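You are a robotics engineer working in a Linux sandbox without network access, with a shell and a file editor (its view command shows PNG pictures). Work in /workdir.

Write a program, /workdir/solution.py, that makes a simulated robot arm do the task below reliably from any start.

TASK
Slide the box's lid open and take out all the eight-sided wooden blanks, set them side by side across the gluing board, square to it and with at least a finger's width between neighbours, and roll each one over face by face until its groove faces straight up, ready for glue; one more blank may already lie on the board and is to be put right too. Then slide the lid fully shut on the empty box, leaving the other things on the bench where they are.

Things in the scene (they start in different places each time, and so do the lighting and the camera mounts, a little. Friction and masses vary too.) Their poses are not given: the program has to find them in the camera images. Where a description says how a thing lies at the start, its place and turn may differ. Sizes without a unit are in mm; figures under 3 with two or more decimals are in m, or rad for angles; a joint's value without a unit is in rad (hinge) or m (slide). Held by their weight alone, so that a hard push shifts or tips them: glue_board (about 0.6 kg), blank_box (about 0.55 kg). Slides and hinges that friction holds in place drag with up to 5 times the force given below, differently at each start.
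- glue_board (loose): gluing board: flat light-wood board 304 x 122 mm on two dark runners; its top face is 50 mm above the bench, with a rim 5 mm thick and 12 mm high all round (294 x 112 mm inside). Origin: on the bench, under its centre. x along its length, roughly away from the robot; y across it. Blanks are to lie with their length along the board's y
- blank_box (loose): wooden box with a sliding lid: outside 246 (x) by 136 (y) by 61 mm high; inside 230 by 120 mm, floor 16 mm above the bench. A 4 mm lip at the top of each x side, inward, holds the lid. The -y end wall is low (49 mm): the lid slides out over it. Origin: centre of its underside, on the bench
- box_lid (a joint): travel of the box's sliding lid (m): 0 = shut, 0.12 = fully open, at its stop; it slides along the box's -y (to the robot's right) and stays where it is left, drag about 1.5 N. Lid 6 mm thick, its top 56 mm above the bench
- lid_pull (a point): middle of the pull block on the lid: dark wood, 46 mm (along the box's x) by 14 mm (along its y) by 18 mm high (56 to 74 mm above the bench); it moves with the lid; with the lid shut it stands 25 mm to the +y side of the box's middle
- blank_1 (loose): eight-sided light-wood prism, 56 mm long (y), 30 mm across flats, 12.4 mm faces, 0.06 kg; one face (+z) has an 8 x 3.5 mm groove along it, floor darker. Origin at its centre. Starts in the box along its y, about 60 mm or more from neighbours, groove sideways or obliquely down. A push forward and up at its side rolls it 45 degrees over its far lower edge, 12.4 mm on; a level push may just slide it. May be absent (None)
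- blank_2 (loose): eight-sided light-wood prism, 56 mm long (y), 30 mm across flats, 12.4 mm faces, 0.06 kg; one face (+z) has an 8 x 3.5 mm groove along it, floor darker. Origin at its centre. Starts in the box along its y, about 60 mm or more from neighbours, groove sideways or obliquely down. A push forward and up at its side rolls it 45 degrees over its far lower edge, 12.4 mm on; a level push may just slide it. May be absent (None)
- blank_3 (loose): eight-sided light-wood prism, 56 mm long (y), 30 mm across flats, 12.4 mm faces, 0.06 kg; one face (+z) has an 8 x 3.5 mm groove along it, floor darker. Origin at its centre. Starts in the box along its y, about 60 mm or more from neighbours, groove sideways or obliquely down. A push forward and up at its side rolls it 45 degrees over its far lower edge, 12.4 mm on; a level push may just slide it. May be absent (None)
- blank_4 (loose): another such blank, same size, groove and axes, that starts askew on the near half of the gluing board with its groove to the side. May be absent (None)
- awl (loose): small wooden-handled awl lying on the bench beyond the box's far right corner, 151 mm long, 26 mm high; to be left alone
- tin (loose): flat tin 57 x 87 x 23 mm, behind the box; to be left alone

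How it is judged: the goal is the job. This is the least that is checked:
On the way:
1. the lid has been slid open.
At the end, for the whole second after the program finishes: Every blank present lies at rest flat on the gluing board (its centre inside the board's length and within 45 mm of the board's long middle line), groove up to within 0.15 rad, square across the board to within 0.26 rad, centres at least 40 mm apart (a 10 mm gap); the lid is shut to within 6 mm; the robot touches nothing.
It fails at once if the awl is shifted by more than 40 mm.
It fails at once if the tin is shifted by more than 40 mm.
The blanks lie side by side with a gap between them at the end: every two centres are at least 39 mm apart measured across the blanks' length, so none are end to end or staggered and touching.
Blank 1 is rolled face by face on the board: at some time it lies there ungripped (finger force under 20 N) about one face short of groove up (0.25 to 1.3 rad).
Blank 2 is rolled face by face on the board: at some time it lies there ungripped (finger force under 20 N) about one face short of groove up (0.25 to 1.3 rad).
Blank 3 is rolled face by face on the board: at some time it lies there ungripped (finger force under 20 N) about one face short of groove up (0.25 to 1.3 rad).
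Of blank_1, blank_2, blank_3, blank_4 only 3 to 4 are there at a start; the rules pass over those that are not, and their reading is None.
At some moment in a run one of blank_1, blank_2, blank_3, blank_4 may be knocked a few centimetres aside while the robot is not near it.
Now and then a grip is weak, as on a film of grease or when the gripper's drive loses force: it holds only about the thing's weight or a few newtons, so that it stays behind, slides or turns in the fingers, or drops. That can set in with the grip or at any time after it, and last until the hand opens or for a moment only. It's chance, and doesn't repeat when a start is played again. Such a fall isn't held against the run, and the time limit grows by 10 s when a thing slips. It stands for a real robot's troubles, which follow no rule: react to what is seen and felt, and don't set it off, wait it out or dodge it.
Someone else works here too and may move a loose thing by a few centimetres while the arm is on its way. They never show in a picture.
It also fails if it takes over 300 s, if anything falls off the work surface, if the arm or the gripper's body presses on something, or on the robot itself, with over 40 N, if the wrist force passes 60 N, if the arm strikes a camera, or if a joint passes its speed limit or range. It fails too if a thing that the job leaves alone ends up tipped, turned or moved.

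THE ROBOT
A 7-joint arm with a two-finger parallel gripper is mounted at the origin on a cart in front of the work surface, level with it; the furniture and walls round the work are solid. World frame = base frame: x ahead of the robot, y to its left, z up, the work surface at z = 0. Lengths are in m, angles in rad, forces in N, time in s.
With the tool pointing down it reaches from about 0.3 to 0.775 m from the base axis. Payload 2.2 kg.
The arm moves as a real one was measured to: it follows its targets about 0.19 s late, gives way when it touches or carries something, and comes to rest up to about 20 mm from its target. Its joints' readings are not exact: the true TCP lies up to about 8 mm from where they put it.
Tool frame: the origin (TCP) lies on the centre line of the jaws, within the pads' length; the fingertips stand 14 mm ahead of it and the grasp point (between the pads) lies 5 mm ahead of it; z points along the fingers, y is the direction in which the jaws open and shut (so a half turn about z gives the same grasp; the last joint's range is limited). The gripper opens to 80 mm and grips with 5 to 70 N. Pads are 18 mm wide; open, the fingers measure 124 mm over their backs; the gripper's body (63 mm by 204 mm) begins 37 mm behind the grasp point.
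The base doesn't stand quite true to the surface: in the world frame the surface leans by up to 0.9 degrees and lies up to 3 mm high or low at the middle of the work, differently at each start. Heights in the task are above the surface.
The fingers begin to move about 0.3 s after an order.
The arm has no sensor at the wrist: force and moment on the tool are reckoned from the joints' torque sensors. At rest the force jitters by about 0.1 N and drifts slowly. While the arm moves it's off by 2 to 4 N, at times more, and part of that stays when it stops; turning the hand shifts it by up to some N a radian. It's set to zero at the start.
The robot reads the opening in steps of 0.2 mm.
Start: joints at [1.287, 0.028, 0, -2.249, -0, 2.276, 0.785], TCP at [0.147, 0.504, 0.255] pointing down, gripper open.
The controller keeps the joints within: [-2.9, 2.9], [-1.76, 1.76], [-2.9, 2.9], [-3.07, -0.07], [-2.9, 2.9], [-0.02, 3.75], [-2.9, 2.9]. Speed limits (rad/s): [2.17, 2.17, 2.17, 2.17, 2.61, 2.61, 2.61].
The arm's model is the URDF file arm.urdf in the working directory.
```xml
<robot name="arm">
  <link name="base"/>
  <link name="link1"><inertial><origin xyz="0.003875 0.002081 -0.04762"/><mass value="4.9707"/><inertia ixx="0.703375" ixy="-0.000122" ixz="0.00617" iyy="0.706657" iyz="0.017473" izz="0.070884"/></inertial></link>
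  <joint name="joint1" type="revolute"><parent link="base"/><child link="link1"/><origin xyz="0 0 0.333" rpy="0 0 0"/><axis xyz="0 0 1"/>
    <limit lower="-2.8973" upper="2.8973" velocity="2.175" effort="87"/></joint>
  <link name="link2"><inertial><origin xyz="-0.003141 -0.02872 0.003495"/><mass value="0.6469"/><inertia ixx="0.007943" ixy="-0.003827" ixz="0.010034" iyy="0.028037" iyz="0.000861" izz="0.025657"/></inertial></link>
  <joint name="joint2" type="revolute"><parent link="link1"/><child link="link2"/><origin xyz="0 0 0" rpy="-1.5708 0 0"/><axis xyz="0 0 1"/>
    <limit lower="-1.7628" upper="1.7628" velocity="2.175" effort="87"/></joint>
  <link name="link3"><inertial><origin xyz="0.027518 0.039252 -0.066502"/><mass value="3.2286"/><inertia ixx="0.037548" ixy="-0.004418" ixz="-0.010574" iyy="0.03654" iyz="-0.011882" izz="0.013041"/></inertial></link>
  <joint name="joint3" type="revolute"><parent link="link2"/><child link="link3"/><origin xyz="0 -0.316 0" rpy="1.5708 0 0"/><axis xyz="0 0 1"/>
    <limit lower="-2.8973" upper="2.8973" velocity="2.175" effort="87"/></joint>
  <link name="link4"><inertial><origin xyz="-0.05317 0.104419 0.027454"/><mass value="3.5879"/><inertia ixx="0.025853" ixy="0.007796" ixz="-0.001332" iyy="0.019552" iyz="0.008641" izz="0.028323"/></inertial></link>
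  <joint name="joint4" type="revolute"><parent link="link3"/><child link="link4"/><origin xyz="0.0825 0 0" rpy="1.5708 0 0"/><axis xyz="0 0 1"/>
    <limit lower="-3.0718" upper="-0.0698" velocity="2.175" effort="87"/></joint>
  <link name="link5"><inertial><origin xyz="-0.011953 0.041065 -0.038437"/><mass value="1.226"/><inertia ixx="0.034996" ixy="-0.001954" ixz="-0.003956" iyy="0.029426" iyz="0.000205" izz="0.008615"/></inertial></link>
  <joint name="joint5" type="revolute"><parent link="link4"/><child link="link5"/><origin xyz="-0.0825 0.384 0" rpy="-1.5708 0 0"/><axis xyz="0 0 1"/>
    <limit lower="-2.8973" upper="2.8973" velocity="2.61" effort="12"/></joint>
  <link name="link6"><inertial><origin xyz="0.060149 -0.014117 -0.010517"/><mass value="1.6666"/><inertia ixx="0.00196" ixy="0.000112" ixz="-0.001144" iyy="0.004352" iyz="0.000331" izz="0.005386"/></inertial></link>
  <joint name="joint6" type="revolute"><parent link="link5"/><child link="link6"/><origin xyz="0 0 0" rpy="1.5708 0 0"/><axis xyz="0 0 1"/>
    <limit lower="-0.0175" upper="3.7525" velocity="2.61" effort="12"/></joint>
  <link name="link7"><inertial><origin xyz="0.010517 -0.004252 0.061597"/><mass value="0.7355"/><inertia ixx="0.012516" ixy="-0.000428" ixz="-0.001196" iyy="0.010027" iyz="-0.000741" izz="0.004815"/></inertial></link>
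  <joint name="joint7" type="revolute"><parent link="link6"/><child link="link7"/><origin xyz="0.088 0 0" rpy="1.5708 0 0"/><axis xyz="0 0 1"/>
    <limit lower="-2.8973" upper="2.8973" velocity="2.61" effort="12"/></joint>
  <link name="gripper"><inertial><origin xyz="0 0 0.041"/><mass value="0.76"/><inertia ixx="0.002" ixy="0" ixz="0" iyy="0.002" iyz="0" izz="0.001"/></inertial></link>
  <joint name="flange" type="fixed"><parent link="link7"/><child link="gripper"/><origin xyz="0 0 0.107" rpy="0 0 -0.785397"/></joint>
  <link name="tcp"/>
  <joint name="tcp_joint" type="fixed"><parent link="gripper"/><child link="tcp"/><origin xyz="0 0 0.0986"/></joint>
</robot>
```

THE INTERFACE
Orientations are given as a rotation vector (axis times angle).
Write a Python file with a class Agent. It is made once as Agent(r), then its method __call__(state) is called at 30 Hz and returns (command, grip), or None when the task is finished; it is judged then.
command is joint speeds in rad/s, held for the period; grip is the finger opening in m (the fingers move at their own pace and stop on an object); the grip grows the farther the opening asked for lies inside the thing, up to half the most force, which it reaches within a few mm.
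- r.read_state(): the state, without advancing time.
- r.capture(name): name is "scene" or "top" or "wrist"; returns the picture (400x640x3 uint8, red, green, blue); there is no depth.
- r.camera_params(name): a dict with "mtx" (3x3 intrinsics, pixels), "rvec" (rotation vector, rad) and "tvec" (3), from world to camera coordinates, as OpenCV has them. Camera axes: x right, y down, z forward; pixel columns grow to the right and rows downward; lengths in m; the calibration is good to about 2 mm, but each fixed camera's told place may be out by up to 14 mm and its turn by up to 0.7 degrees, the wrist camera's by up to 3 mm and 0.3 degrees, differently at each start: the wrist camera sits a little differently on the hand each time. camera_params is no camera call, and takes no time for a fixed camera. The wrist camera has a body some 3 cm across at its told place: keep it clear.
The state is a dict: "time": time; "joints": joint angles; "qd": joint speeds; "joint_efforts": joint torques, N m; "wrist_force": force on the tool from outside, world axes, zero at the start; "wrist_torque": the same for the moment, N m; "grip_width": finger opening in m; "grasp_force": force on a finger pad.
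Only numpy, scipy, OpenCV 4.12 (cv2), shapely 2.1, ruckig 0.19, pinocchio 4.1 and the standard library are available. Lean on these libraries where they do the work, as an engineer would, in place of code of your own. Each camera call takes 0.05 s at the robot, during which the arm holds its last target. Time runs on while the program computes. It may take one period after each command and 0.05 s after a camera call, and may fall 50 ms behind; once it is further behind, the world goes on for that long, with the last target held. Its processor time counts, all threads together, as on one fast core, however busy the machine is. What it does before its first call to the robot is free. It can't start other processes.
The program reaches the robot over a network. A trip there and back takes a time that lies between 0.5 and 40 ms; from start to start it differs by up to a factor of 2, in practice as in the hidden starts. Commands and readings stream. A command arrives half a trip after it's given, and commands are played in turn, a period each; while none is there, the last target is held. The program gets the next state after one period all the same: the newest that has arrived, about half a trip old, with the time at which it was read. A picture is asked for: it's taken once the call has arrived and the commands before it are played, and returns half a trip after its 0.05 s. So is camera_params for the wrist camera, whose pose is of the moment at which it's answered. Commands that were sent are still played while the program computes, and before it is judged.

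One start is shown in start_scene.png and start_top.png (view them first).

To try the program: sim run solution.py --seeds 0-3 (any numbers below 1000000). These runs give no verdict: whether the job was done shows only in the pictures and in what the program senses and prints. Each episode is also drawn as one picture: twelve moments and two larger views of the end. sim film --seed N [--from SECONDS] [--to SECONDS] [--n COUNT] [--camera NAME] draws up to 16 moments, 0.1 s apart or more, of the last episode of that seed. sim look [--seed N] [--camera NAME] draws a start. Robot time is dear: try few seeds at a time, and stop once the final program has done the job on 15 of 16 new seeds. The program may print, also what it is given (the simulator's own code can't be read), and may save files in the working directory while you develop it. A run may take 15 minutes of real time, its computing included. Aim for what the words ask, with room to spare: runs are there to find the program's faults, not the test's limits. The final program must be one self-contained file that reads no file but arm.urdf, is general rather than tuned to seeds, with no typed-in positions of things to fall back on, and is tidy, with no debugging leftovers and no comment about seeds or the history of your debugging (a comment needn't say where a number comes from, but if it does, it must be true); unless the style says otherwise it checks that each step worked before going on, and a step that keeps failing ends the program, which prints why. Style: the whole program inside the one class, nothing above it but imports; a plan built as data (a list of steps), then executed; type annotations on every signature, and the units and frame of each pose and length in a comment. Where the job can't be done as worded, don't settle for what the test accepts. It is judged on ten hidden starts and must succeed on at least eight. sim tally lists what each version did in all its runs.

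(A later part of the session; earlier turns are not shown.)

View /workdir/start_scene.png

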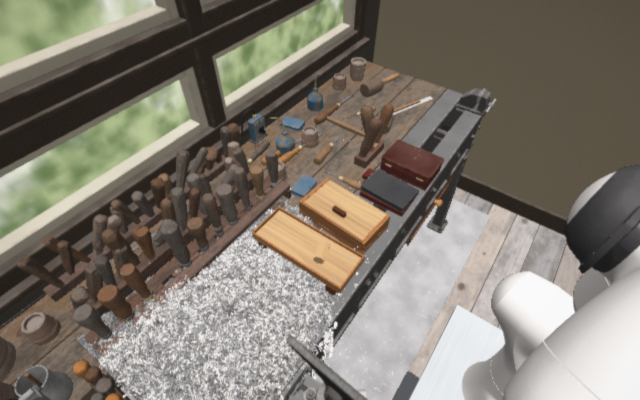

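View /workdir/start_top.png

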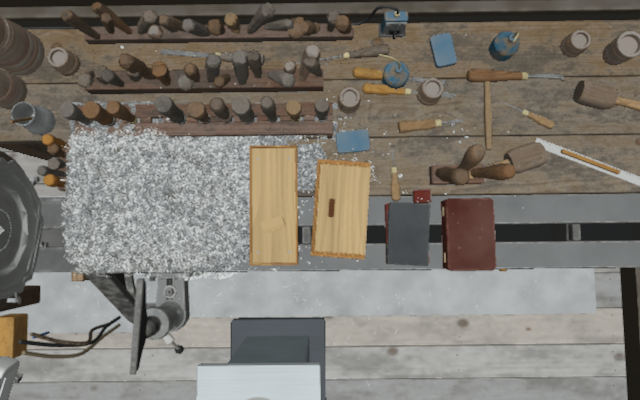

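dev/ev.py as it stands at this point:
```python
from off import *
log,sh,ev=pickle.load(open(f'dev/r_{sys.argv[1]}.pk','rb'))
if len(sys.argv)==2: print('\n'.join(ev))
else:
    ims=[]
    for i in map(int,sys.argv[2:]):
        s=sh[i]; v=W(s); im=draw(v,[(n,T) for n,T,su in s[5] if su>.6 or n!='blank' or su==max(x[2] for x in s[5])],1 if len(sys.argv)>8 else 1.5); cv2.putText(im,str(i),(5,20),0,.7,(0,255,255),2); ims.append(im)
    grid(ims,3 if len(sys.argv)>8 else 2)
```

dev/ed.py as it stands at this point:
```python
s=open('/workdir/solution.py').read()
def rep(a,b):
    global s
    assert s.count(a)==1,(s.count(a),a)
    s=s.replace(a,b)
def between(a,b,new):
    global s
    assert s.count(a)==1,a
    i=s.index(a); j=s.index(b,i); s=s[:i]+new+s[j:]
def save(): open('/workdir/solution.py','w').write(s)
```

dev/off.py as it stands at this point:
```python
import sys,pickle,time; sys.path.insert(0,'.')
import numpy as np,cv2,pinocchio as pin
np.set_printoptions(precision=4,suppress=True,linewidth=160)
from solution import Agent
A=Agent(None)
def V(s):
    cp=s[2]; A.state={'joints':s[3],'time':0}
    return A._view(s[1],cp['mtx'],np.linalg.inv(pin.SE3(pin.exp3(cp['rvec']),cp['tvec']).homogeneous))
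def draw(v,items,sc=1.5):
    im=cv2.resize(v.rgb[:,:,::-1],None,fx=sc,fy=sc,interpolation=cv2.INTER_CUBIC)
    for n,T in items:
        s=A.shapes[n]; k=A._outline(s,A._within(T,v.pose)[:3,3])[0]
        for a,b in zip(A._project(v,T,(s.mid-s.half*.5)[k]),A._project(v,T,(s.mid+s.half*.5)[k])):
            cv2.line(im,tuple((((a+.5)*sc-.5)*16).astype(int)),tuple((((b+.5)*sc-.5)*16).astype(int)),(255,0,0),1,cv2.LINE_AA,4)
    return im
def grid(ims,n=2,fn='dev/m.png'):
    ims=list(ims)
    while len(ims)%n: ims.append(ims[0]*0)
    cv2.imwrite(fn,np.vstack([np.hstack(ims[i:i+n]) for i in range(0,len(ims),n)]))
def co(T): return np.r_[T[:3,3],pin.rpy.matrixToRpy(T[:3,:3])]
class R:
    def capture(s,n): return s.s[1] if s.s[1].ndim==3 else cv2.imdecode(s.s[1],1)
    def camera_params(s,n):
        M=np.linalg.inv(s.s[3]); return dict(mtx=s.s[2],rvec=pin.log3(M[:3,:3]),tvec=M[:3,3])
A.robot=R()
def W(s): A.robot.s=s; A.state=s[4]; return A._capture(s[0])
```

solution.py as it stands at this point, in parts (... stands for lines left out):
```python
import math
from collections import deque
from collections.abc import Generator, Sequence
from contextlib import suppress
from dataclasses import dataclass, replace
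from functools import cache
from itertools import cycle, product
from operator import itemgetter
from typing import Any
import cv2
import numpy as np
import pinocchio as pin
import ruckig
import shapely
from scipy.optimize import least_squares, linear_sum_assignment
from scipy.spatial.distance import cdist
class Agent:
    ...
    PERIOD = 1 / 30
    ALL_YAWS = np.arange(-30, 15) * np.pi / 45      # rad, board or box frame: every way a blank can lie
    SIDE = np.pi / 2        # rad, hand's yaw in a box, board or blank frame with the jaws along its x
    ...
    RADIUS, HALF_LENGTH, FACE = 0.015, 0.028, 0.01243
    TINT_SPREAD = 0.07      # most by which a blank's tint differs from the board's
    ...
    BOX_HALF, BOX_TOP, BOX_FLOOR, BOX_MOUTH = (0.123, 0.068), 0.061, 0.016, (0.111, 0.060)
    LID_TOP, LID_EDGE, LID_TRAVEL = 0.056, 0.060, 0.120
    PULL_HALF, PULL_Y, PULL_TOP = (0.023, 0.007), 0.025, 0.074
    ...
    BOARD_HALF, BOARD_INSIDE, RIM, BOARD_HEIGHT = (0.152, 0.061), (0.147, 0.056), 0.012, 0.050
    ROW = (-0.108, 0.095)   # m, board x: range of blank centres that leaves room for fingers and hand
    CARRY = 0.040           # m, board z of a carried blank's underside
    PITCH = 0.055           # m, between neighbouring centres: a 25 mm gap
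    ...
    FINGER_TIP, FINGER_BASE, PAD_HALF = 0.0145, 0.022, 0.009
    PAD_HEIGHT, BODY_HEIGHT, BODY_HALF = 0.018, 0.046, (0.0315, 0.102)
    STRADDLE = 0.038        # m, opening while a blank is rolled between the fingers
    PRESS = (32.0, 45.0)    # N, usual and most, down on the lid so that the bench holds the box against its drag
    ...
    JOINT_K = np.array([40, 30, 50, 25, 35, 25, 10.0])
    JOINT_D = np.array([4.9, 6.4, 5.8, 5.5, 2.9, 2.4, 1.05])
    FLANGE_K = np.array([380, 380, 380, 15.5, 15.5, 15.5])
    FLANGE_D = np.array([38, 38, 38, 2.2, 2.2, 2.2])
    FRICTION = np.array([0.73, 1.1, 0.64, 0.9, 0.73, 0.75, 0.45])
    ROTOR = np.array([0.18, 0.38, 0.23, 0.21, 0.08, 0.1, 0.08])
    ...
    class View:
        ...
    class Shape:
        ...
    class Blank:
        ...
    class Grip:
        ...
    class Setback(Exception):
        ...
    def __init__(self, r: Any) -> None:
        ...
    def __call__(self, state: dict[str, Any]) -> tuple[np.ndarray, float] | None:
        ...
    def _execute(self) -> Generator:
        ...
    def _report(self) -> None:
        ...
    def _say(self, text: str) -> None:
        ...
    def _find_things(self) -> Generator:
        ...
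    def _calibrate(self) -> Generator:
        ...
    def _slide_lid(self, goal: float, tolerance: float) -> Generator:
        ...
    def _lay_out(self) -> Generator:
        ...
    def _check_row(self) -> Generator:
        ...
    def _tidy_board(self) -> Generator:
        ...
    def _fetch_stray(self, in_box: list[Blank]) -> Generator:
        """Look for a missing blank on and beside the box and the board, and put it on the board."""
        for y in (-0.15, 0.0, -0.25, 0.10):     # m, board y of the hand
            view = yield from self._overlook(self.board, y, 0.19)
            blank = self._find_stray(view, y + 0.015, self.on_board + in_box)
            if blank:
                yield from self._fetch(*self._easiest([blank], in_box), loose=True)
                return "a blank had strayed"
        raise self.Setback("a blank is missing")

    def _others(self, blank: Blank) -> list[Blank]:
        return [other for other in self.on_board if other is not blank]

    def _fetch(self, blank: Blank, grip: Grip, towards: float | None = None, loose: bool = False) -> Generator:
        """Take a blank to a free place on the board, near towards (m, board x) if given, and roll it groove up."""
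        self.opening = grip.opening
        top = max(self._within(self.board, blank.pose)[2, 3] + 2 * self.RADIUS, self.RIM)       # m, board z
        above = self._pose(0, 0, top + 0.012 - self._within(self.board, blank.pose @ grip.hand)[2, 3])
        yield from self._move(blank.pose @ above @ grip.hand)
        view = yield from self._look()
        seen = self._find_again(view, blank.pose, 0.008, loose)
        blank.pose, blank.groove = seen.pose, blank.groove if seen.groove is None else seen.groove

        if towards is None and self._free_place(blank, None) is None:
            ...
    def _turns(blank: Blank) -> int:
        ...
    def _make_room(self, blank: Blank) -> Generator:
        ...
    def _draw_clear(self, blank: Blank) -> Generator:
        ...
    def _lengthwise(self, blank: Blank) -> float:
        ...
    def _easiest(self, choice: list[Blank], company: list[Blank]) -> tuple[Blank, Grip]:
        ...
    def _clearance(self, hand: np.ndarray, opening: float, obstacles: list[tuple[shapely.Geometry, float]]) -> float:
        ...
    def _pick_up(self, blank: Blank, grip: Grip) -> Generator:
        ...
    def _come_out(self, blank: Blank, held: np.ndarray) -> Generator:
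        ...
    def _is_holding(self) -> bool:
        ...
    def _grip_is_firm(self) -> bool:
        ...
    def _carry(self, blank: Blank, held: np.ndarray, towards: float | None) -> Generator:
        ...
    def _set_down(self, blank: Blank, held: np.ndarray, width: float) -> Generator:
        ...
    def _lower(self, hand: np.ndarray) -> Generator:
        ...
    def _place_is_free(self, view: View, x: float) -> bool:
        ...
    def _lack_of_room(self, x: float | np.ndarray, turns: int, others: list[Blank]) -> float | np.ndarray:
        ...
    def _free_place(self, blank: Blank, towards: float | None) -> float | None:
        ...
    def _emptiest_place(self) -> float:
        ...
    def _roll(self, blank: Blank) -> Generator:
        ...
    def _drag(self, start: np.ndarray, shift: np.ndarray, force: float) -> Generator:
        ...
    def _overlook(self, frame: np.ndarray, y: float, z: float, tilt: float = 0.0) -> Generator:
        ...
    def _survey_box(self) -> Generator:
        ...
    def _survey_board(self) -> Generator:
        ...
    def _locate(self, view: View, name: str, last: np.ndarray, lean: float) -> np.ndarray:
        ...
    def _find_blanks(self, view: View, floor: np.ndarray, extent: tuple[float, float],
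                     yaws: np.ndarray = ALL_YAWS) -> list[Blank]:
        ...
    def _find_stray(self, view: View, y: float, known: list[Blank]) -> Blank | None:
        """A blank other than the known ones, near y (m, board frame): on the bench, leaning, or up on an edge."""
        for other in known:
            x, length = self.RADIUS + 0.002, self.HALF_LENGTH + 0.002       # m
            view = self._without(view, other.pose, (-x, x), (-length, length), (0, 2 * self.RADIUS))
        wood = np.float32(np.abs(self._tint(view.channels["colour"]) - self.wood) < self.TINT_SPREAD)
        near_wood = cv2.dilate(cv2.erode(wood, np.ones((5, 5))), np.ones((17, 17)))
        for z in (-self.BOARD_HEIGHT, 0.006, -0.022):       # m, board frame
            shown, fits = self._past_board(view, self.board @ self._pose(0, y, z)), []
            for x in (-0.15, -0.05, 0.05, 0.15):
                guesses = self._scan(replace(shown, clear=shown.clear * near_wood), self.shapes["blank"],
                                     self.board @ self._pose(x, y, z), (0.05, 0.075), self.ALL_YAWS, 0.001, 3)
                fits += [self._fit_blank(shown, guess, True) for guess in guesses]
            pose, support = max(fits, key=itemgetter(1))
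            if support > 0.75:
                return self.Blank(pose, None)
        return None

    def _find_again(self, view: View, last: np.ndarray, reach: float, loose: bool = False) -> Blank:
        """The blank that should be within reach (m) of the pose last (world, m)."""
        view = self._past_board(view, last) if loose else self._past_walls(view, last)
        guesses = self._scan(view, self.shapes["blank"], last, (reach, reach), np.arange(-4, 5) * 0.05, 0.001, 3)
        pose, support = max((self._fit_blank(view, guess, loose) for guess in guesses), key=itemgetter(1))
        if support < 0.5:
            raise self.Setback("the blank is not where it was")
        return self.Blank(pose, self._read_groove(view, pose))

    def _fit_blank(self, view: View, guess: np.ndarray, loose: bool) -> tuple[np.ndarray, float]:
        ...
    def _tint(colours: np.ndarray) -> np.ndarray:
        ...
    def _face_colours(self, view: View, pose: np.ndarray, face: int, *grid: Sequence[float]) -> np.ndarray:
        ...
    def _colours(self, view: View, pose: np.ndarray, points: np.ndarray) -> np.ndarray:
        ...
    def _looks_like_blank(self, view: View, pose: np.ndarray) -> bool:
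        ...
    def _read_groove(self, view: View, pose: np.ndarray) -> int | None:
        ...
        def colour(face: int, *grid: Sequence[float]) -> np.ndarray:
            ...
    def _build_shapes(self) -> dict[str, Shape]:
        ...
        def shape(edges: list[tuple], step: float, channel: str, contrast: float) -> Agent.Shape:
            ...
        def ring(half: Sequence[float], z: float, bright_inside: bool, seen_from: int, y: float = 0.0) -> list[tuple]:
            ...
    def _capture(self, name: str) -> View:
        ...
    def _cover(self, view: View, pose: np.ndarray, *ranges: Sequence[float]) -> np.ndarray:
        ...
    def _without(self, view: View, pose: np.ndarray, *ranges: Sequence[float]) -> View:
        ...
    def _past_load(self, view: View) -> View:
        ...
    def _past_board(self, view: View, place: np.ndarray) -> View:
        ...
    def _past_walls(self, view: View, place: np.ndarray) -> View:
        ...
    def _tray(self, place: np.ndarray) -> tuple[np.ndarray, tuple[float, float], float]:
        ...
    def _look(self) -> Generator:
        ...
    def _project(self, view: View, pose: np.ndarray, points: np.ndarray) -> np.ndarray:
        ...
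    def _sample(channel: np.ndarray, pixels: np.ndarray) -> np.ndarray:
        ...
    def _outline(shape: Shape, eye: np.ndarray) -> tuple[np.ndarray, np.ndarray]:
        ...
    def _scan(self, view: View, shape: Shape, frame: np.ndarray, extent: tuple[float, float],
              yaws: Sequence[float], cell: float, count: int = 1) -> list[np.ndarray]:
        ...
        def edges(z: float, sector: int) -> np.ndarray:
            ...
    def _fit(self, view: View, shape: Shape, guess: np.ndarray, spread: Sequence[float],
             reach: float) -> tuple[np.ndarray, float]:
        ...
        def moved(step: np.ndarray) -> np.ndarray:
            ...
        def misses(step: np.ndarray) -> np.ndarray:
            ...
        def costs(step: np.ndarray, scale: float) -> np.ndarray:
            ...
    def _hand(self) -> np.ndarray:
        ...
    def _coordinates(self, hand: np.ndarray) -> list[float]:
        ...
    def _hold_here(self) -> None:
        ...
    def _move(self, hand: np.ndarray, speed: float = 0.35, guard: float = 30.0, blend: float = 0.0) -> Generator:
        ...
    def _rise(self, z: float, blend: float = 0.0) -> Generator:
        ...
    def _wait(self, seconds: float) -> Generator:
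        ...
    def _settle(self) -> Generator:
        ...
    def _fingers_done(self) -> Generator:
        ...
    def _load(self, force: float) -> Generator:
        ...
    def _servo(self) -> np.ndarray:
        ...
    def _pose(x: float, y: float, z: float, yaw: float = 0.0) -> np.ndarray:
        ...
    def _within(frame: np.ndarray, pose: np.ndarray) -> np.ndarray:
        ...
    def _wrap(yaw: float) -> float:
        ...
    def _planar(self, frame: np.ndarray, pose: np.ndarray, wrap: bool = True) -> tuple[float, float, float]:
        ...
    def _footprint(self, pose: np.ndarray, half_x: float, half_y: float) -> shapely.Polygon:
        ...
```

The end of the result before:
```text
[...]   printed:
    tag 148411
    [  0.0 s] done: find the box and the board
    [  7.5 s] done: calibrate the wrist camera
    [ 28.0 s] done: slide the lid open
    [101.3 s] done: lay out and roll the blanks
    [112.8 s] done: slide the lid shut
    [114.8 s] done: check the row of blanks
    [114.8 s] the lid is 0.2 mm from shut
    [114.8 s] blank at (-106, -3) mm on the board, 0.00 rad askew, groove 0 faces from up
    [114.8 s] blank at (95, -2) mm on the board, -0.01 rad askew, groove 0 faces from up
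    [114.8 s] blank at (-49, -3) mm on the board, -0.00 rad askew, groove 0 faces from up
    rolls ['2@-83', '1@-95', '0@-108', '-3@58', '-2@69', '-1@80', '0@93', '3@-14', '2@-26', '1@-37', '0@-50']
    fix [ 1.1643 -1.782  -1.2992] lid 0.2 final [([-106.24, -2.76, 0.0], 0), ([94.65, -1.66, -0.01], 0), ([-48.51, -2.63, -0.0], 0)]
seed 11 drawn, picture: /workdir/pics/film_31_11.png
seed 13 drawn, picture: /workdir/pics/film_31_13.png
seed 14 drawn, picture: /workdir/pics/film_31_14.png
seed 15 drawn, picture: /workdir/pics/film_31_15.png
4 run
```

```bash
cd /workdir && python dev/ev.py 133674 | awk '$1>44 && $1<68' | cut -c1-150; python dev/pl.py 133674 50 58; cat dev/pl.py
```

View /workdir/pics/film_31_13.png

```text
44.4 #17 board [ 0.5542  0.0196  0.0552 -0.0072 -0.0016 -0.0467] 1.00
44.4 #17   blank(board) [ 0.0956 -0.      0.     -0.0041] groove 0 [0.88] hand [-96.2095  53.5165 178.481 ]
46.9 #18 box [ 0.5318 -0.2391  0.0026 -0.0087 -0.0021 -0.1213] 1.00
46.9 #18 lid [ 0.518  -0.3551  0.0036 -0.0087 -0.0021 -0.1213] 1.00
46.9 #18   blank(board) [-0.0679 -0.2602 -0.0385 -0.1475] groove None [0.97] hand [ 57.2846   5.3839 213.8777]
46.9 #18   blank(board) [-0.01   -0.2517 -0.0385 -0.0717] groove None [0.95] hand [  0.3725 -11.579  213.8777]
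46.9 #18   blank(board) [ 0.048  -0.2561 -0.0385 -0.1176] groove None [0.88] hand [-57.263  -14.0791 213.8777]
49.3 #19   blank(board) [-0.0668 -0.2565 -0.037  -0.1369] groove 2 [1.] hand [-0.4044 -3.4214 61.5757]
54.2 #20 board [ 0.5521  0.0222  0.0545 -0.0072 -0.0016 -0.0421] 1.00
56.4 SAY lay out and roll the blanks: the blank shifted in the fingers
58.6 #21 board [ 0.554   0.0199  0.0549 -0.0061 -0.0021 -0.0493] 1.00
58.6 #21   blank(board) [-0.0715  0.0261  0.      0.1363] groove 2 [0.88] hand [ 74.7157  18.7319 179.0554]
58.6 #21   blank(board) [ 0.0957 -0.0001  0.     -0.0037] groove 0 [0.88] hand [-95.8748  54.6167 179.0554]
60.7 #22   blank(board) [-0.0714  0.0274 -0.0001  0.19  ] groove 2 [1.] hand [-0.3043 -1.3745 42.608 ]
64.5 #23 board [ 0.5522  0.0224  0.0547 -0.0061 -0.0021 -0.0444] 1.00
66.8 #24   blank(board) [-0.083   0.0007  0.0001  0.0004] groove 2 [1.] hand [ 0.0674 -0.6107  7.7521]
from off import *
from plot import plot
log,sh,ev=pickle.load(open(f'dev/r_{sys.argv[1]}.pk','rb'))
log=[l for l in log if float(sys.argv[2])<l['time']<float(sys.argv[3])]
g=lambda k:np.array([l[k] for l in log]); t=g('time'); r=g('ref'); h=g('hand')
rd=np.array([np.interp(t-.085,t,r[:,i]) for i in range(6)]).T
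plot([(n,t,[r[:,i]*1e3,h[:,i]*1e3]) for i,n in enumerate('xyz')]+[('err',t,list((h-rd)[:,:3].T*1e3)),('rot err',t,list((h-rd)[:,3:].T*1e3)),('F',t,list(g('wrist_force').T)),('grip',t,[g('grip_width')*1e3,g('opening')*1e3,g('grasp_force')])])
```

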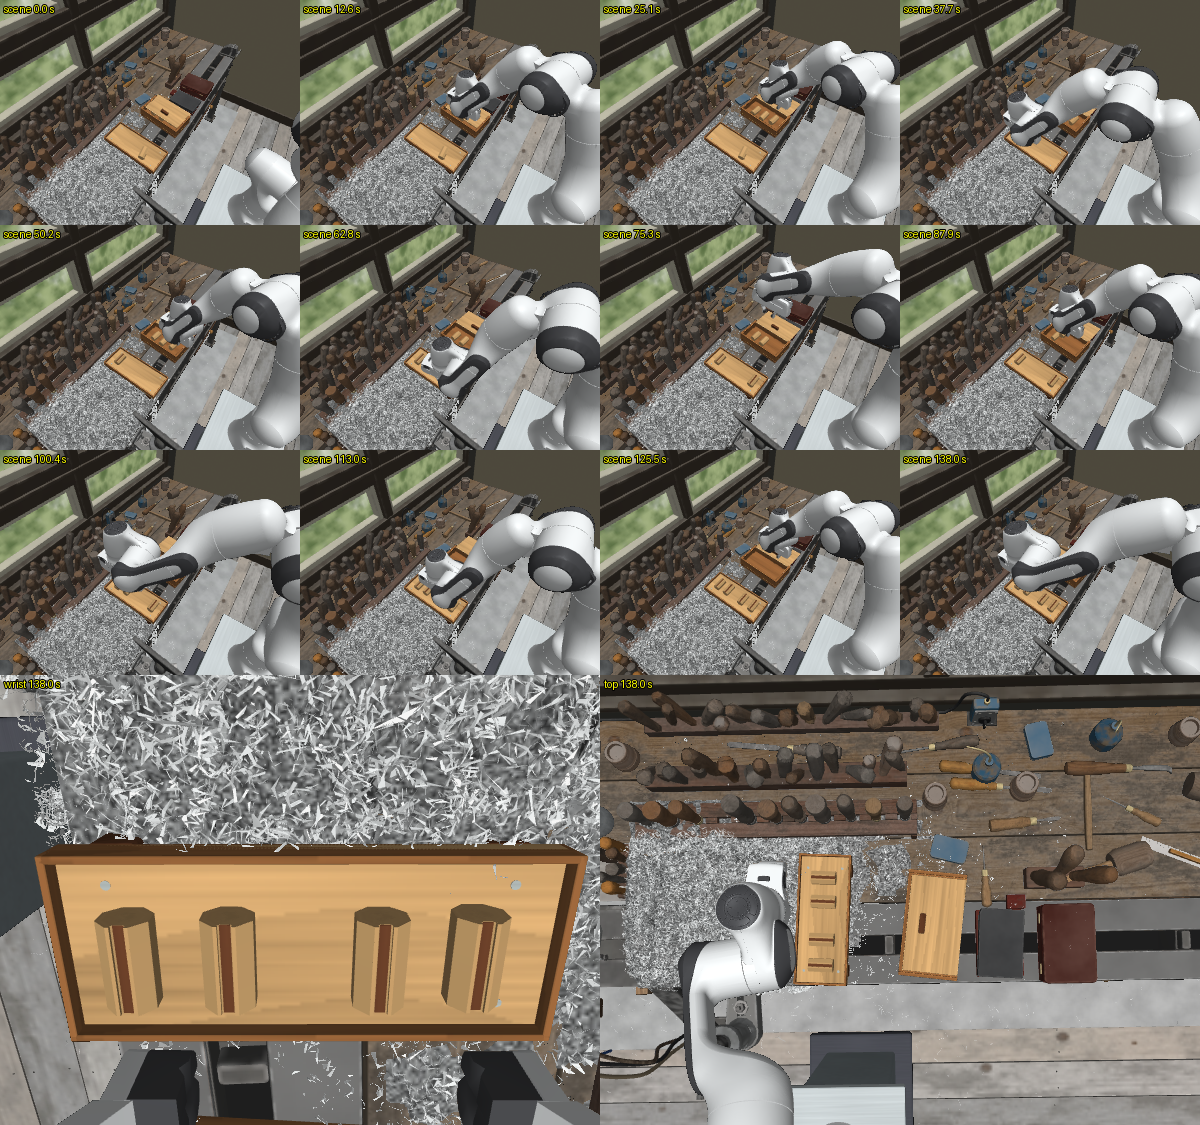

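```bash
cd /workdir && grep -n "imwrite" dev/plot.py
```

View /workdir/dev/m.png

```text
13:    cv2.imwrite(fn,np.vstack(out))
```

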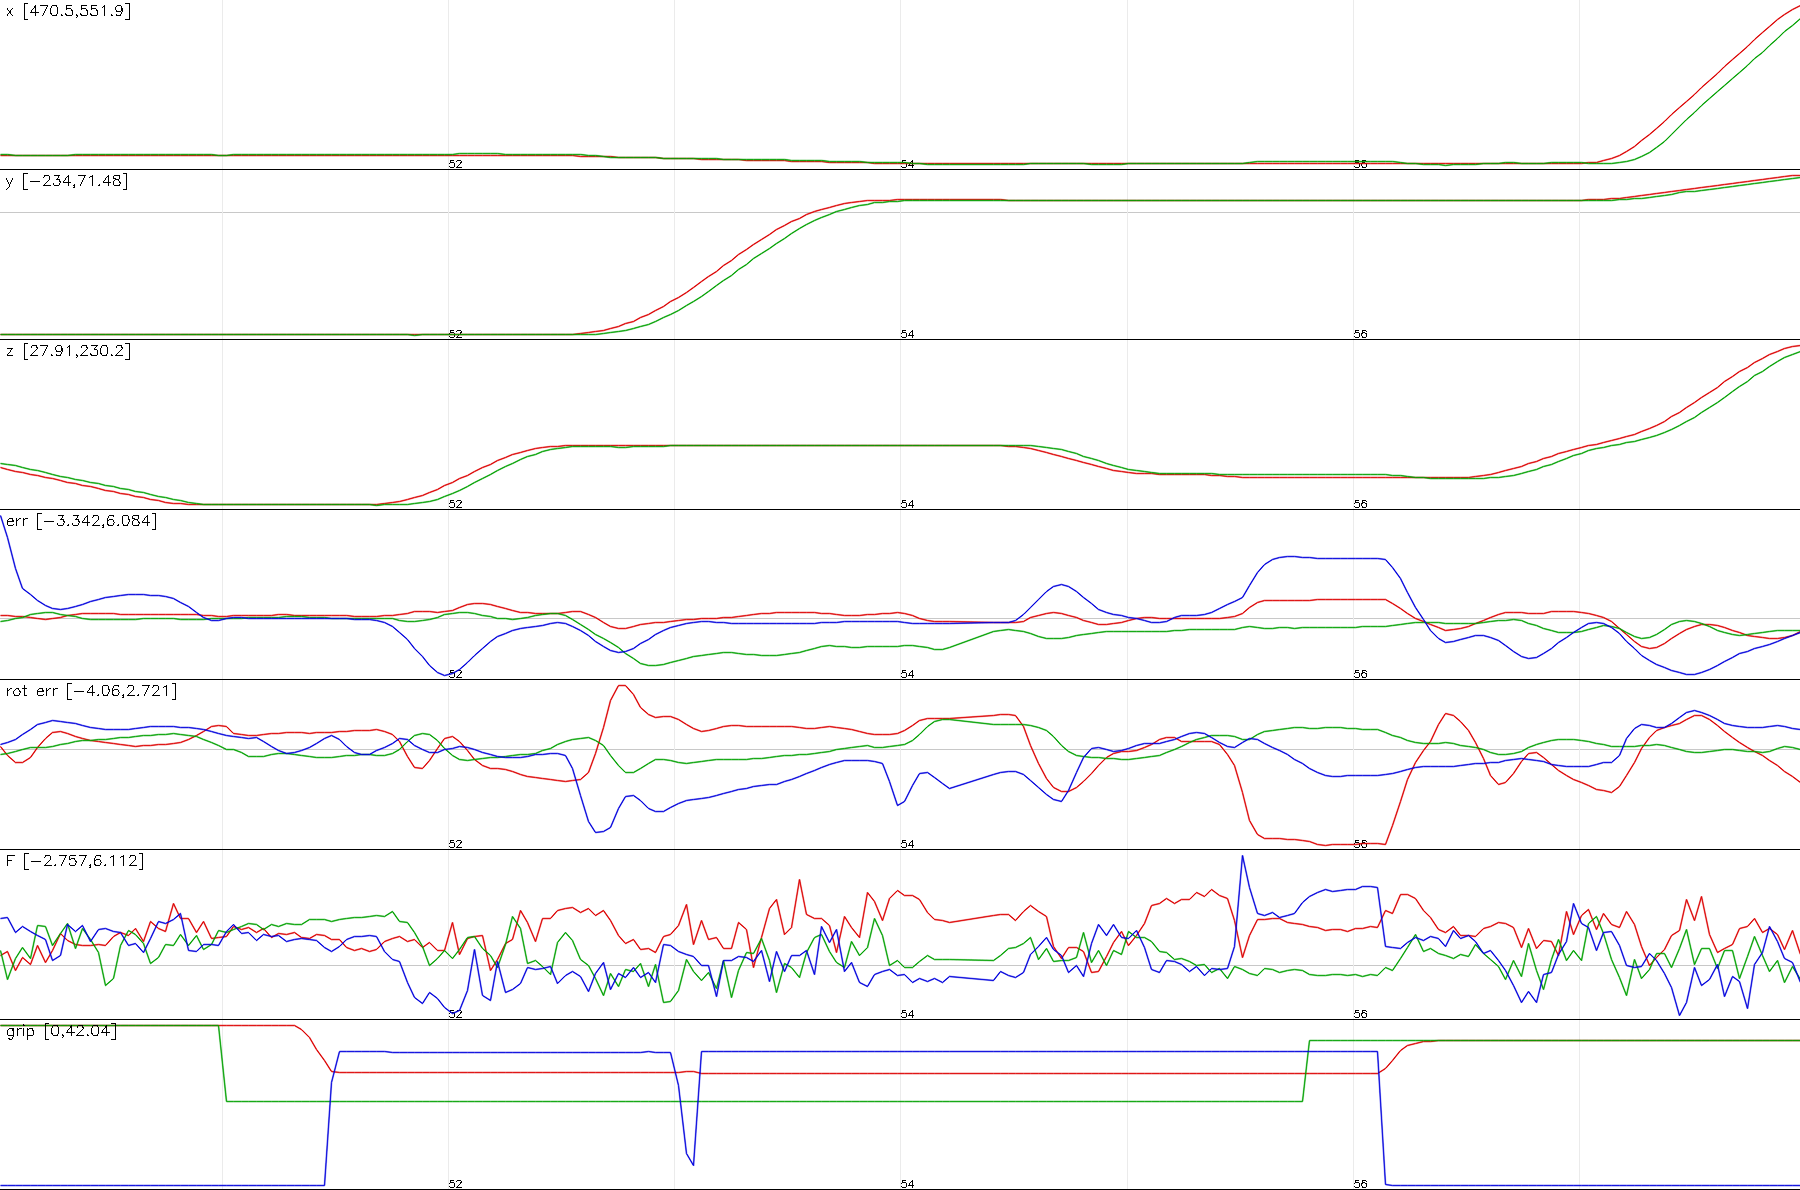

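```bash
cd /workdir && mv dev/r_160788.pk dev/old/d_160788.pk; mv dev/r_173990.pk dev/old/d_173990.pk; cat solution.py dev/wrap.txt dev/drop.txt > dev/dbg2.py; sim run dev/dbg2.py --seeds 10,12
```

```text
seed 10: ran (144.23 s, 7.1 s of it while the program computed)
  peaks (forces smoothed over 0.04 s; joint_speed as a share of its limit): {'wrist_N': 36.59, 'joint_speed': 0.51}; upsets: ['blank_2 knocked at 27.3 s']
  printed:
    tag 160788
    [  0.0 s] done: find the box and the board
    [  7.1 s] done: calibrate the wrist camera
    [ 27.7 s] done: slide the lid open
    drop at 52.5
    [ 83.0 s] lay out and roll the blanks: the grip did not hold
    drop at 92.7
    [ 94.1 s] lay out and roll the blanks: the blank slipped out of the fingers
    drop at 103.4
    [104.6 s] lay out and roll the blanks: the blank slipped out of the fingers
    [128.7 s] done: lay out and roll the blanks
    [140.2 s] done: slide the lid shut
    [142.2 s] done: check the row of blanks
    [142.2 s] the lid is 0.4 mm from shut
    [142.2 s] blank at (-25, 2) mm on the board, -0.00 rad askew, groove 0 faces from up
    [142.2 s] blank at (40, -2) mm on the board, -0.01 rad askew, groove 0 faces from up
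    [142.2 s] blank at (96, -1) mm on the board, -0.01 rad askew, groove 0 faces from up
    rolls ['-2@70', '-1@81', '0@94', '-3@3', '-2@14', '-1@26', '0@39', '0@-28', '1@-13', '0@-26']
    fix [ 3.3542 -0.8707  1.7511] lid 0.4 final [([-25.04, 2.45, -0.0], 0), ([40.39, -1.71, -0.01], 0), ([95.68, -0.67, -0.01], 0)]
seed 12: ran (222.41 s, 24.65 s of it while the program computed)
  peaks (forces smoothed over 0.04 s; joint_speed as a share of its limit): {'wrist_N': 35.92, 'joint_speed': 0.52}; upsets: ['blank_2 knocked at 16.7 s']
  printed:
    tag 173990
    [  0.0 s] done: find the box and the board
    [  7.2 s] done: calibrate the wrist camera
    [ 27.6 s] done: slide the lid open
    drop at 51.8
    [ 53.2 s] lay out and roll the blanks: the blank slipped out of the fingers
    drop at 62.4
    [ 63.6 s] lay out and roll the blanks: the blank slipped out of the fingers
    [ 78.3 s] lay out and roll the blanks: a blank is missing
    [ 93.3 s] lay out and roll the blanks: a blank is missing
    [105.9 s] lay out and roll the blanks: the hand met something in its way
    [124.8 s] lay out and roll the blanks: the blank shifted in the fingers
    drop at 162.8
    [206.5 s] done: lay out and roll the blanks
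    [218.0 s] done: slide the lid shut
    [220.0 s] done: check the row of blanks
    [220.0 s] the lid is 0.1 mm from shut
    [220.0 s] blank at (43, -2) mm on the board, -0.02 rad askew, groove 0 faces from up
    [220.0 s] blank at (-107, -3) mm on the board, -0.00 rad askew, groove 0 faces from up
    [220.0 s] blank at (-51, -2) mm on the board, -0.01 rad askew, groove 0 faces from up
    [220.0 s] blank at (96, -1) mm on the board, -0.00 rad askew, groove 0 faces from up
    rolls ['-2@69', '-1@82', '0@94', '2@-83', '1@-96', '0@-108', '2@-27', '1@-40', '0@-53', '-3@4', '-2@17', '-1@29', '0@42']
    fix [ 0.501   0.856  -1.2762] lid 0.1 final [([42.97, -1.73, -0.02], 0), ([-107.19, -2.73, -0.0], 0), ([-51.15, -1.5, -0.01], 0), ([95.56, -0.83, -0.0], 0)]
seed 10 drawn, picture: /workdir/pics/film_33_10.png
seed 12 drawn, picture: /workdir/pics/film_33_12.png
2 run
```

```bash
cd /workdir && python dev/ev.py 173990 | awk '$1>62 && $1<150' | cut -c1-130
```

```text
63.6 SAY lay out and roll the blanks: the blank slipped out of the fingers
65.0 #23 board [ 0.554   0.0208  0.0532 -0.0196 -0.0183 -0.0639] 1.00
65.0 #23   blank(board) [ 0.0957 -0.0008  0.     -0.0062] groove 0 [0.94] hand [-96.3344  53.8206 178.7191]
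67.3 #24 box [ 0.5318 -0.219   0.0029 -0.0214 -0.0183 -0.065 ] 1.00
67.3 #24 lid [ 0.5242 -0.337   0.0054 -0.0214 -0.0183 -0.065 ] 1.00
67.3 #24   blank(board) [ 0.0328 -0.2311 -0.0389 -0.2183] groove None [1.] hand [-36.9585 -21.7257 214.0519]
67.3 #24   blank(board) [ 0.0707 -0.2466 -0.0389 -0.1276] groove None [0.92] hand [-78.4053  -7.7677 214.0519]
78.3 SAY lay out and roll the blanks: a blank is missing
80.5 #29 board [ 0.554   0.0203  0.053  -0.0192 -0.0183 -0.0648] 1.00
80.5 #29   blank(board) [ 0.0957 -0.0008 -0.     -0.0055] groove 0 [0.91] hand [-96.2962  55.9322 180.0367]
82.8 #30 box [ 0.5317 -0.219   0.0029 -0.0213 -0.0183 -0.0654] 1.00
82.8 #30 lid [ 0.5242 -0.337   0.0054 -0.0213 -0.0183 -0.0654] 1.00
82.8 #30   blank(board) [ 0.0329 -0.2307 -0.0387 -0.2167] groove None [1.] hand [-36.7639 -21.5725 214.2294]
82.8 #30   blank(board) [ 0.0709 -0.2461 -0.0386 -0.127 ] groove None [0.92] hand [-78.1868  -7.7253 214.2294]
93.3 SAY lay out and roll the blanks: a blank is missing
95.5 #35 board [ 0.554   0.0203  0.0531 -0.0215 -0.0179 -0.0648] 1.00
95.5 #35   blank(board) [ 0.0956 -0.0009  0.     -0.0062] groove 0 [0.88] hand [-96.3645  54.9994 179.9784]
97.8 #36 box [ 0.5318 -0.2189  0.0029 -0.0214 -0.0178 -0.0647] 1.00
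97.8 #36 lid [ 0.5242 -0.3369  0.0055 -0.0214 -0.0178 -0.0647] 1.00
97.8 #36   blank(board) [ 0.0329 -0.2304 -0.0391 -0.2179] groove None [1.] hand [-36.6165 -21.3831 213.9188]
97.8 #36   blank(board) [ 0.0709 -0.2459 -0.0391 -0.1267] groove None [0.96] hand [-78.0454  -7.3587 213.9188]
104.5 #39   blank(board) [-0.0133 -0.0638 -0.0283 -0.5575] groove None [] hand [  2.946  -16.4386  53.528 ]
105.9 SAY lay out and roll the blanks: the hand met something in its way
107.9 #40 board [ 0.5548  0.0206  0.0531 -0.0206 -0.0185 -0.0615] 1.00
107.9 #40   blank(board) [ 0.0957 -0.0008  0.     -0.0072] groove 0 [0.94] hand [-96.8384  53.8325 178.6479]
110.5 #41 box [ 0.5318 -0.219   0.0029 -0.0214 -0.0186 -0.0645] 1.00
110.5 #41 lid [ 0.5245 -0.337   0.0054 -0.0214 -0.0186 -0.0645] 1.00
110.5 #41   blank(board) [ 0.0314 -0.2311 -0.039  -0.2206] groove None [1.] hand [-37.0889 -21.3428 214.0933]
110.5 #41   blank(board) [ 0.0693 -0.2467 -0.039  -0.1299] groove None [0.96] hand [-78.5071  -7.3945 214.0933]
118.2 #44   blank(board) [-0.0228 -0.0745 -0.0292  0.3688] groove None [] hand [-2.8261 -3.601  53.5596]
123.2 #45 board [ 0.5549  0.0213  0.0516 -0.0206 -0.0185 -0.0587] 1.00
124.8 SAY lay out and roll the blanks: the blank shifted in the fingers
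126.4 #46 board [ 0.5545  0.0207  0.0532 -0.0204 -0.0208 -0.0588] 1.00
126.4 #46   blank(board) [ 0.0238  0.0028  0.     -0.5089] groove 2 [0.94] hand [-44.803   33.5797 178.8296]
126.4 #46   blank(board) [ 0.0958 -0.0009  0.     -0.0079] groove 0 [0.88] hand [-95.1959  54.0921 178.8296]
128.7 #47   blank(board) [ 0.0235  0.0037 -0.0012 -0.5053] groove 2 [1.] hand [ 0.6919 -0.9169 43.3831]
132.5 #48 board [ 0.5531  0.0234  0.0519 -0.0205 -0.0208 -0.0571] 1.00
134.8 #49   blank(board) [-0.0833  0.0004 -0.0004  0.0007] groove 2 [1.] hand [ 0.0241 -0.3564  7.6809]
136.9 #50   blank(board) [-0.0958  0.0004 -0.0004  0.0024] groove 1 [1.] hand [ 0.4456 -0.1877 22.7728]
139.1 #51   blank(board) [-0.1083  0.0006 -0.0003 -0.0005] groove 0 [0.94] hand [ 0.0588 -0.2088 22.8548]
141.3 #52 board [ 0.5547  0.0204  0.0531 -0.0216 -0.0181 -0.0614] 1.00
141.3 #52   blank(board) [ 0.0956 -0.0009  0.     -0.0069] groove 0 [0.94] hand [-97.2465  55.3242 179.4057]
141.3 #52   blank(board) [-0.1071 -0.0027 -0.     -0.0015] groove 0 [0.84] hand [105.8212  57.992  179.4057]
143.5 #53 box [ 0.5318 -0.2191  0.0029 -0.0216 -0.0181 -0.0639] 1.00
143.5 #53 lid [ 0.5245 -0.337   0.0055 -0.0216 -0.0181 -0.0639] 1.00
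143.5 #53   blank(board) [ 0.0315 -0.2308 -0.0392 -0.2219] groove None [1.] hand [-37.0108 -21.1575 214.0464]
143.5 #53   blank(board) [ 0.0694 -0.2464 -0.0392 -0.1307] groove None [0.96] hand [-78.429   -7.1573 214.0464]
146.5 #54   blank(board) [ 0.0723 -0.2452 -0.0377 -0.1235] groove None [1.] hand [-3.2495 -1.2594 57.72  ]
148.7 load 7.0 [80.6338 -5.2751 46.0121] [-1.6277  0.9188  9.6226]
```

```bash
cd /workdir && python dev/ev.py 173990 25 26 38 39 43 44
```

View /workdir/dev/m.png

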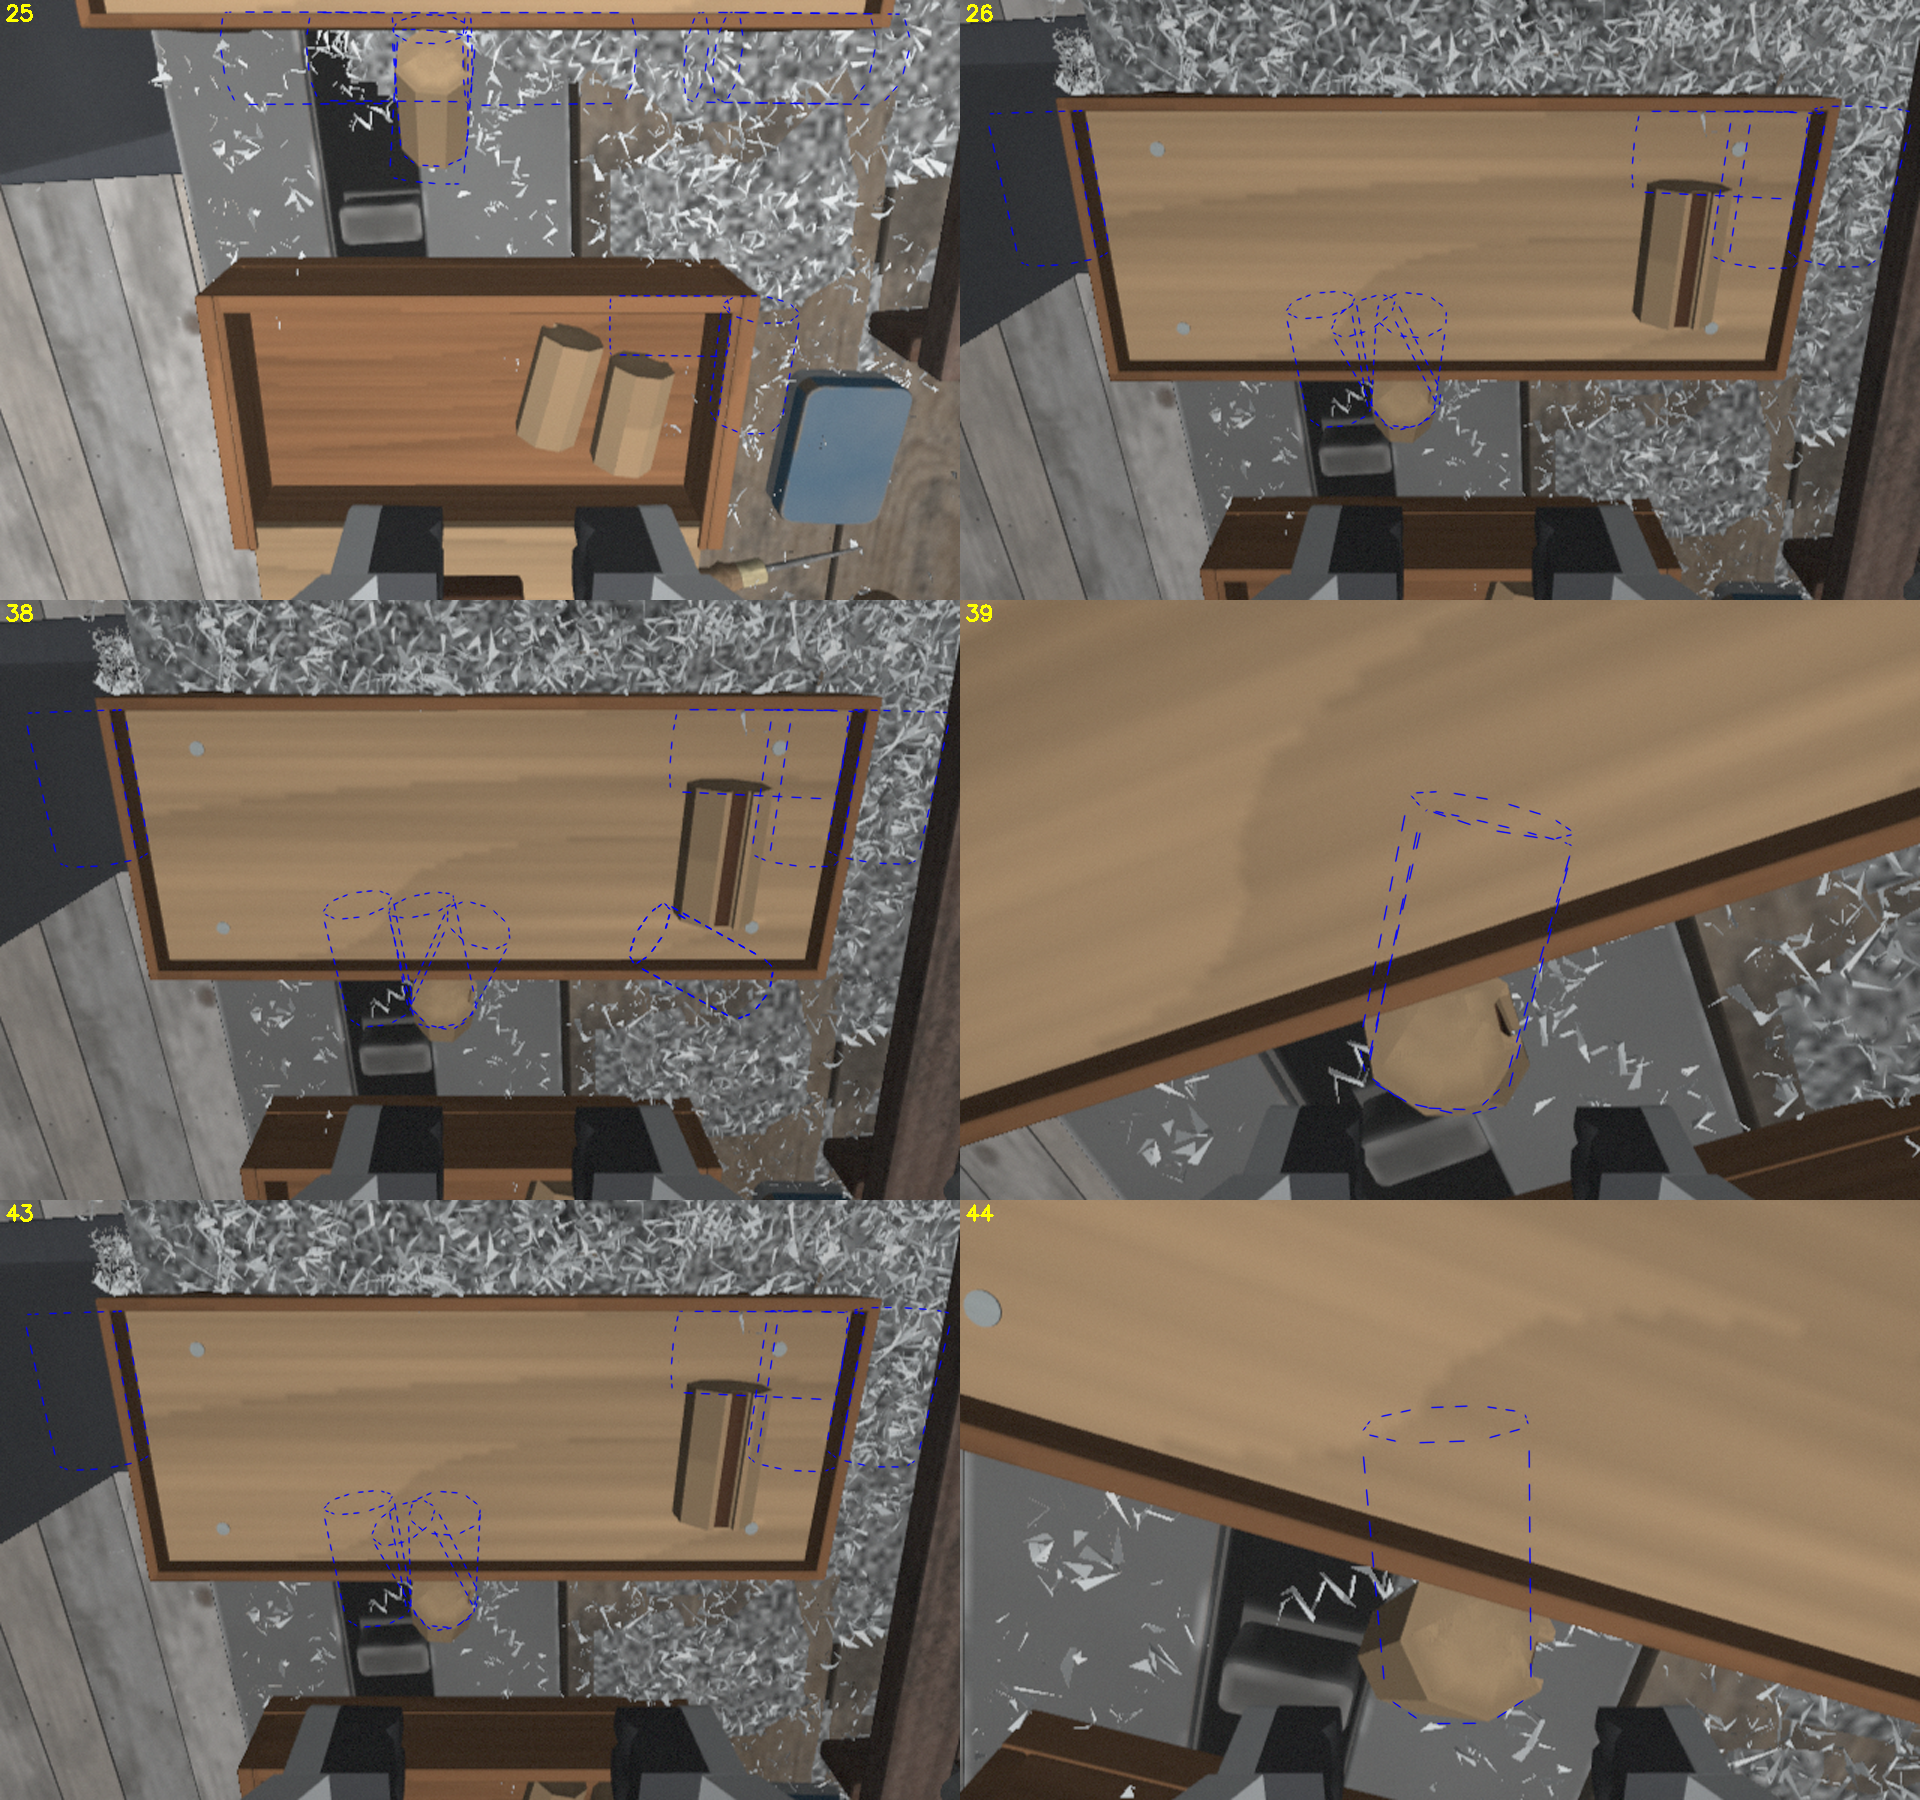

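```bash
cd /workdir && cat > dev/e18.py <<'E'
from ed import *
rep('''                return "a blank had strayed"
        raise self.Setback("a blank is missing")
''','''                return "a blank had strayed"
            place = self._find_upright(view)
            if place is not None:
                yield from self._topple(place)
                return "a blank stood on end"
        raise self.Setback("a blank is missing")

    def _topple(self, place: np.ndarray) -> Generator:
        """Push over a blank that stands or leans at place (m, board frame) beside the board, towards the middle."""
        x, y, z = place
        y, way = min(y, -self.BOARD_HALF[1] - self.PAD_HALF - 0.005), np.copysign(1, -x)
        self.opening = 0.0
        yield from self._move(self.board @ self._pose(x - way * 0.045, y, self.CARRY, self.SIDE))
        yield from self._fingers_done()
        yield from self._move(self.board @ self._pose(x - way * 0.045, y, z, self.SIDE), 0.06, 8)
        yield from self._move(self.board @ self._pose(x + way * 0.005, y, z, self.SIDE), 0.05, 8)
''')
rep('''        wood = np.float32(np.abs(self._tint(view.channels["colour"]) - self.wood) < self.TINT_SPREAD)
        near_wood = cv2.dilate(cv2.erode(wood, np.ones((5, 5))), np.ones((17, 17)))
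''','''        near_wood = cv2.dilate(self._wood_in(view), np.ones((17, 17)))
''')
rep('''    def _find_again(''','''    def _find_upright(self, view: View) -> np.ndarray | None:
        """Place (m, board frame) of a blank-sized patch of light wood between box and board, if there is one."""
        z = -0.012      # m, board frame: above a lying blank, below the top of a standing one
        view = self._without(view, self.box, *((-half, half) for half in self.BOX_HALF), (0, self.BOX_TOP))
        view = self._past_board(view, self.box)
        between = self._planar(self.board, self.box)[1], -self.BOARD_HALF[1]        # m, board y
        gap = self._cover(view, self.board, (-self.BOARD_HALF[0], self.BOARD_HALF[0]), between, [z])
        pixels = np.argwhere(self._wood_in(view) * view.clear * gap)[:, ::-1]
        if len(pixels) < 600:
            return None
        camera = self._within(self.board, view.pose)
        ray = camera[:3, :3] @ np.linalg.solve(view.mtx, np.r_[np.median(pixels, 0), 1])
        return camera[:3, 3] + ray * (z - camera[2, 3]) / ray[2]

    def _wood_in(self, view: View) -> np.ndarray:
        """Picture that is 1 within patches of the blanks' tint."""
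        wood = np.abs(self._tint(view.channels["colour"]) - self.wood) < self.TINT_SPREAD
        return cv2.erode(np.float32(wood), np.ones((5, 5)))

    def _find_again(''')
save()
E
cd dev && python e18.py; cd ..; cat > dev/t12.py <<'E'
from off import *
for fn,idx in (('dev/r_147201.pk',[25,38,39,43]),('dev/r_173990.pk',[25,26,27,28,42]),('dev/old/d_173990.pk',[25,48,49]),('dev/r_133674.pk',[17,18,21]),('dev/r_166776.pk',[10,11,12,17,18])):
  log,sh,ev=pickle.load(open(fn,'rb'))
  for i,s in enumerate(sh[:max(idx)+1]):
    if not s[5]: continue
    v=W(s); n=s[5][0][0]
    if n in('board','box') and A._hand()[2,3]>.2:
        T=max([x for x in s[5] if x[0]==n],key=lambda x:x[2])[1]; setattr(A,n,T)
        if n=='board': A.wood=np.median(A._tint(v.channels['colour'][A._cover(v,T,(-.147,.147),(-.056,.056),[0])*v.clear>0]))
    if i in idx: print(fn,i,A._find_upright(v))
E
python dev/t12.py
```

```text
dev/r_147201.pk 25 [-0.0512 -0.1116 -0.012 ]
dev/r_147201.pk 38 [-0.0134 -0.081  -0.012 ]
dev/r_147201.pk 39 [-0.0109 -0.0881 -0.012 ]
dev/r_147201.pk 43 [-0.0141 -0.0816 -0.012 ]
dev/r_173990.pk 25 [-0.0239 -0.0887 -0.012 ]
dev/r_173990.pk 26 [-0.0223 -0.0877 -0.012 ]
dev/r_173990.pk 27 None
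dev/r_173990.pk 28 None
dev/r_173990.pk 42 [-0.0252 -0.0887 -0.012 ]
dev/old/d_173990.pk 25 [-0.0128 -0.1009 -0.012 ]
dev/old/d_173990.pk 48 [-0.0097 -0.0962 -0.012 ]
dev/old/d_173990.pk 49 None
dev/r_133674.pk 17 None
dev/r_133674.pk 18 None
dev/r_133674.pk 21 None
dev/r_166776.pk 10 None
dev/r_166776.pk 11 None
dev/r_166776.pk 12 None
dev/r_166776.pk 17 None
dev/r_166776.pk 18 None
```

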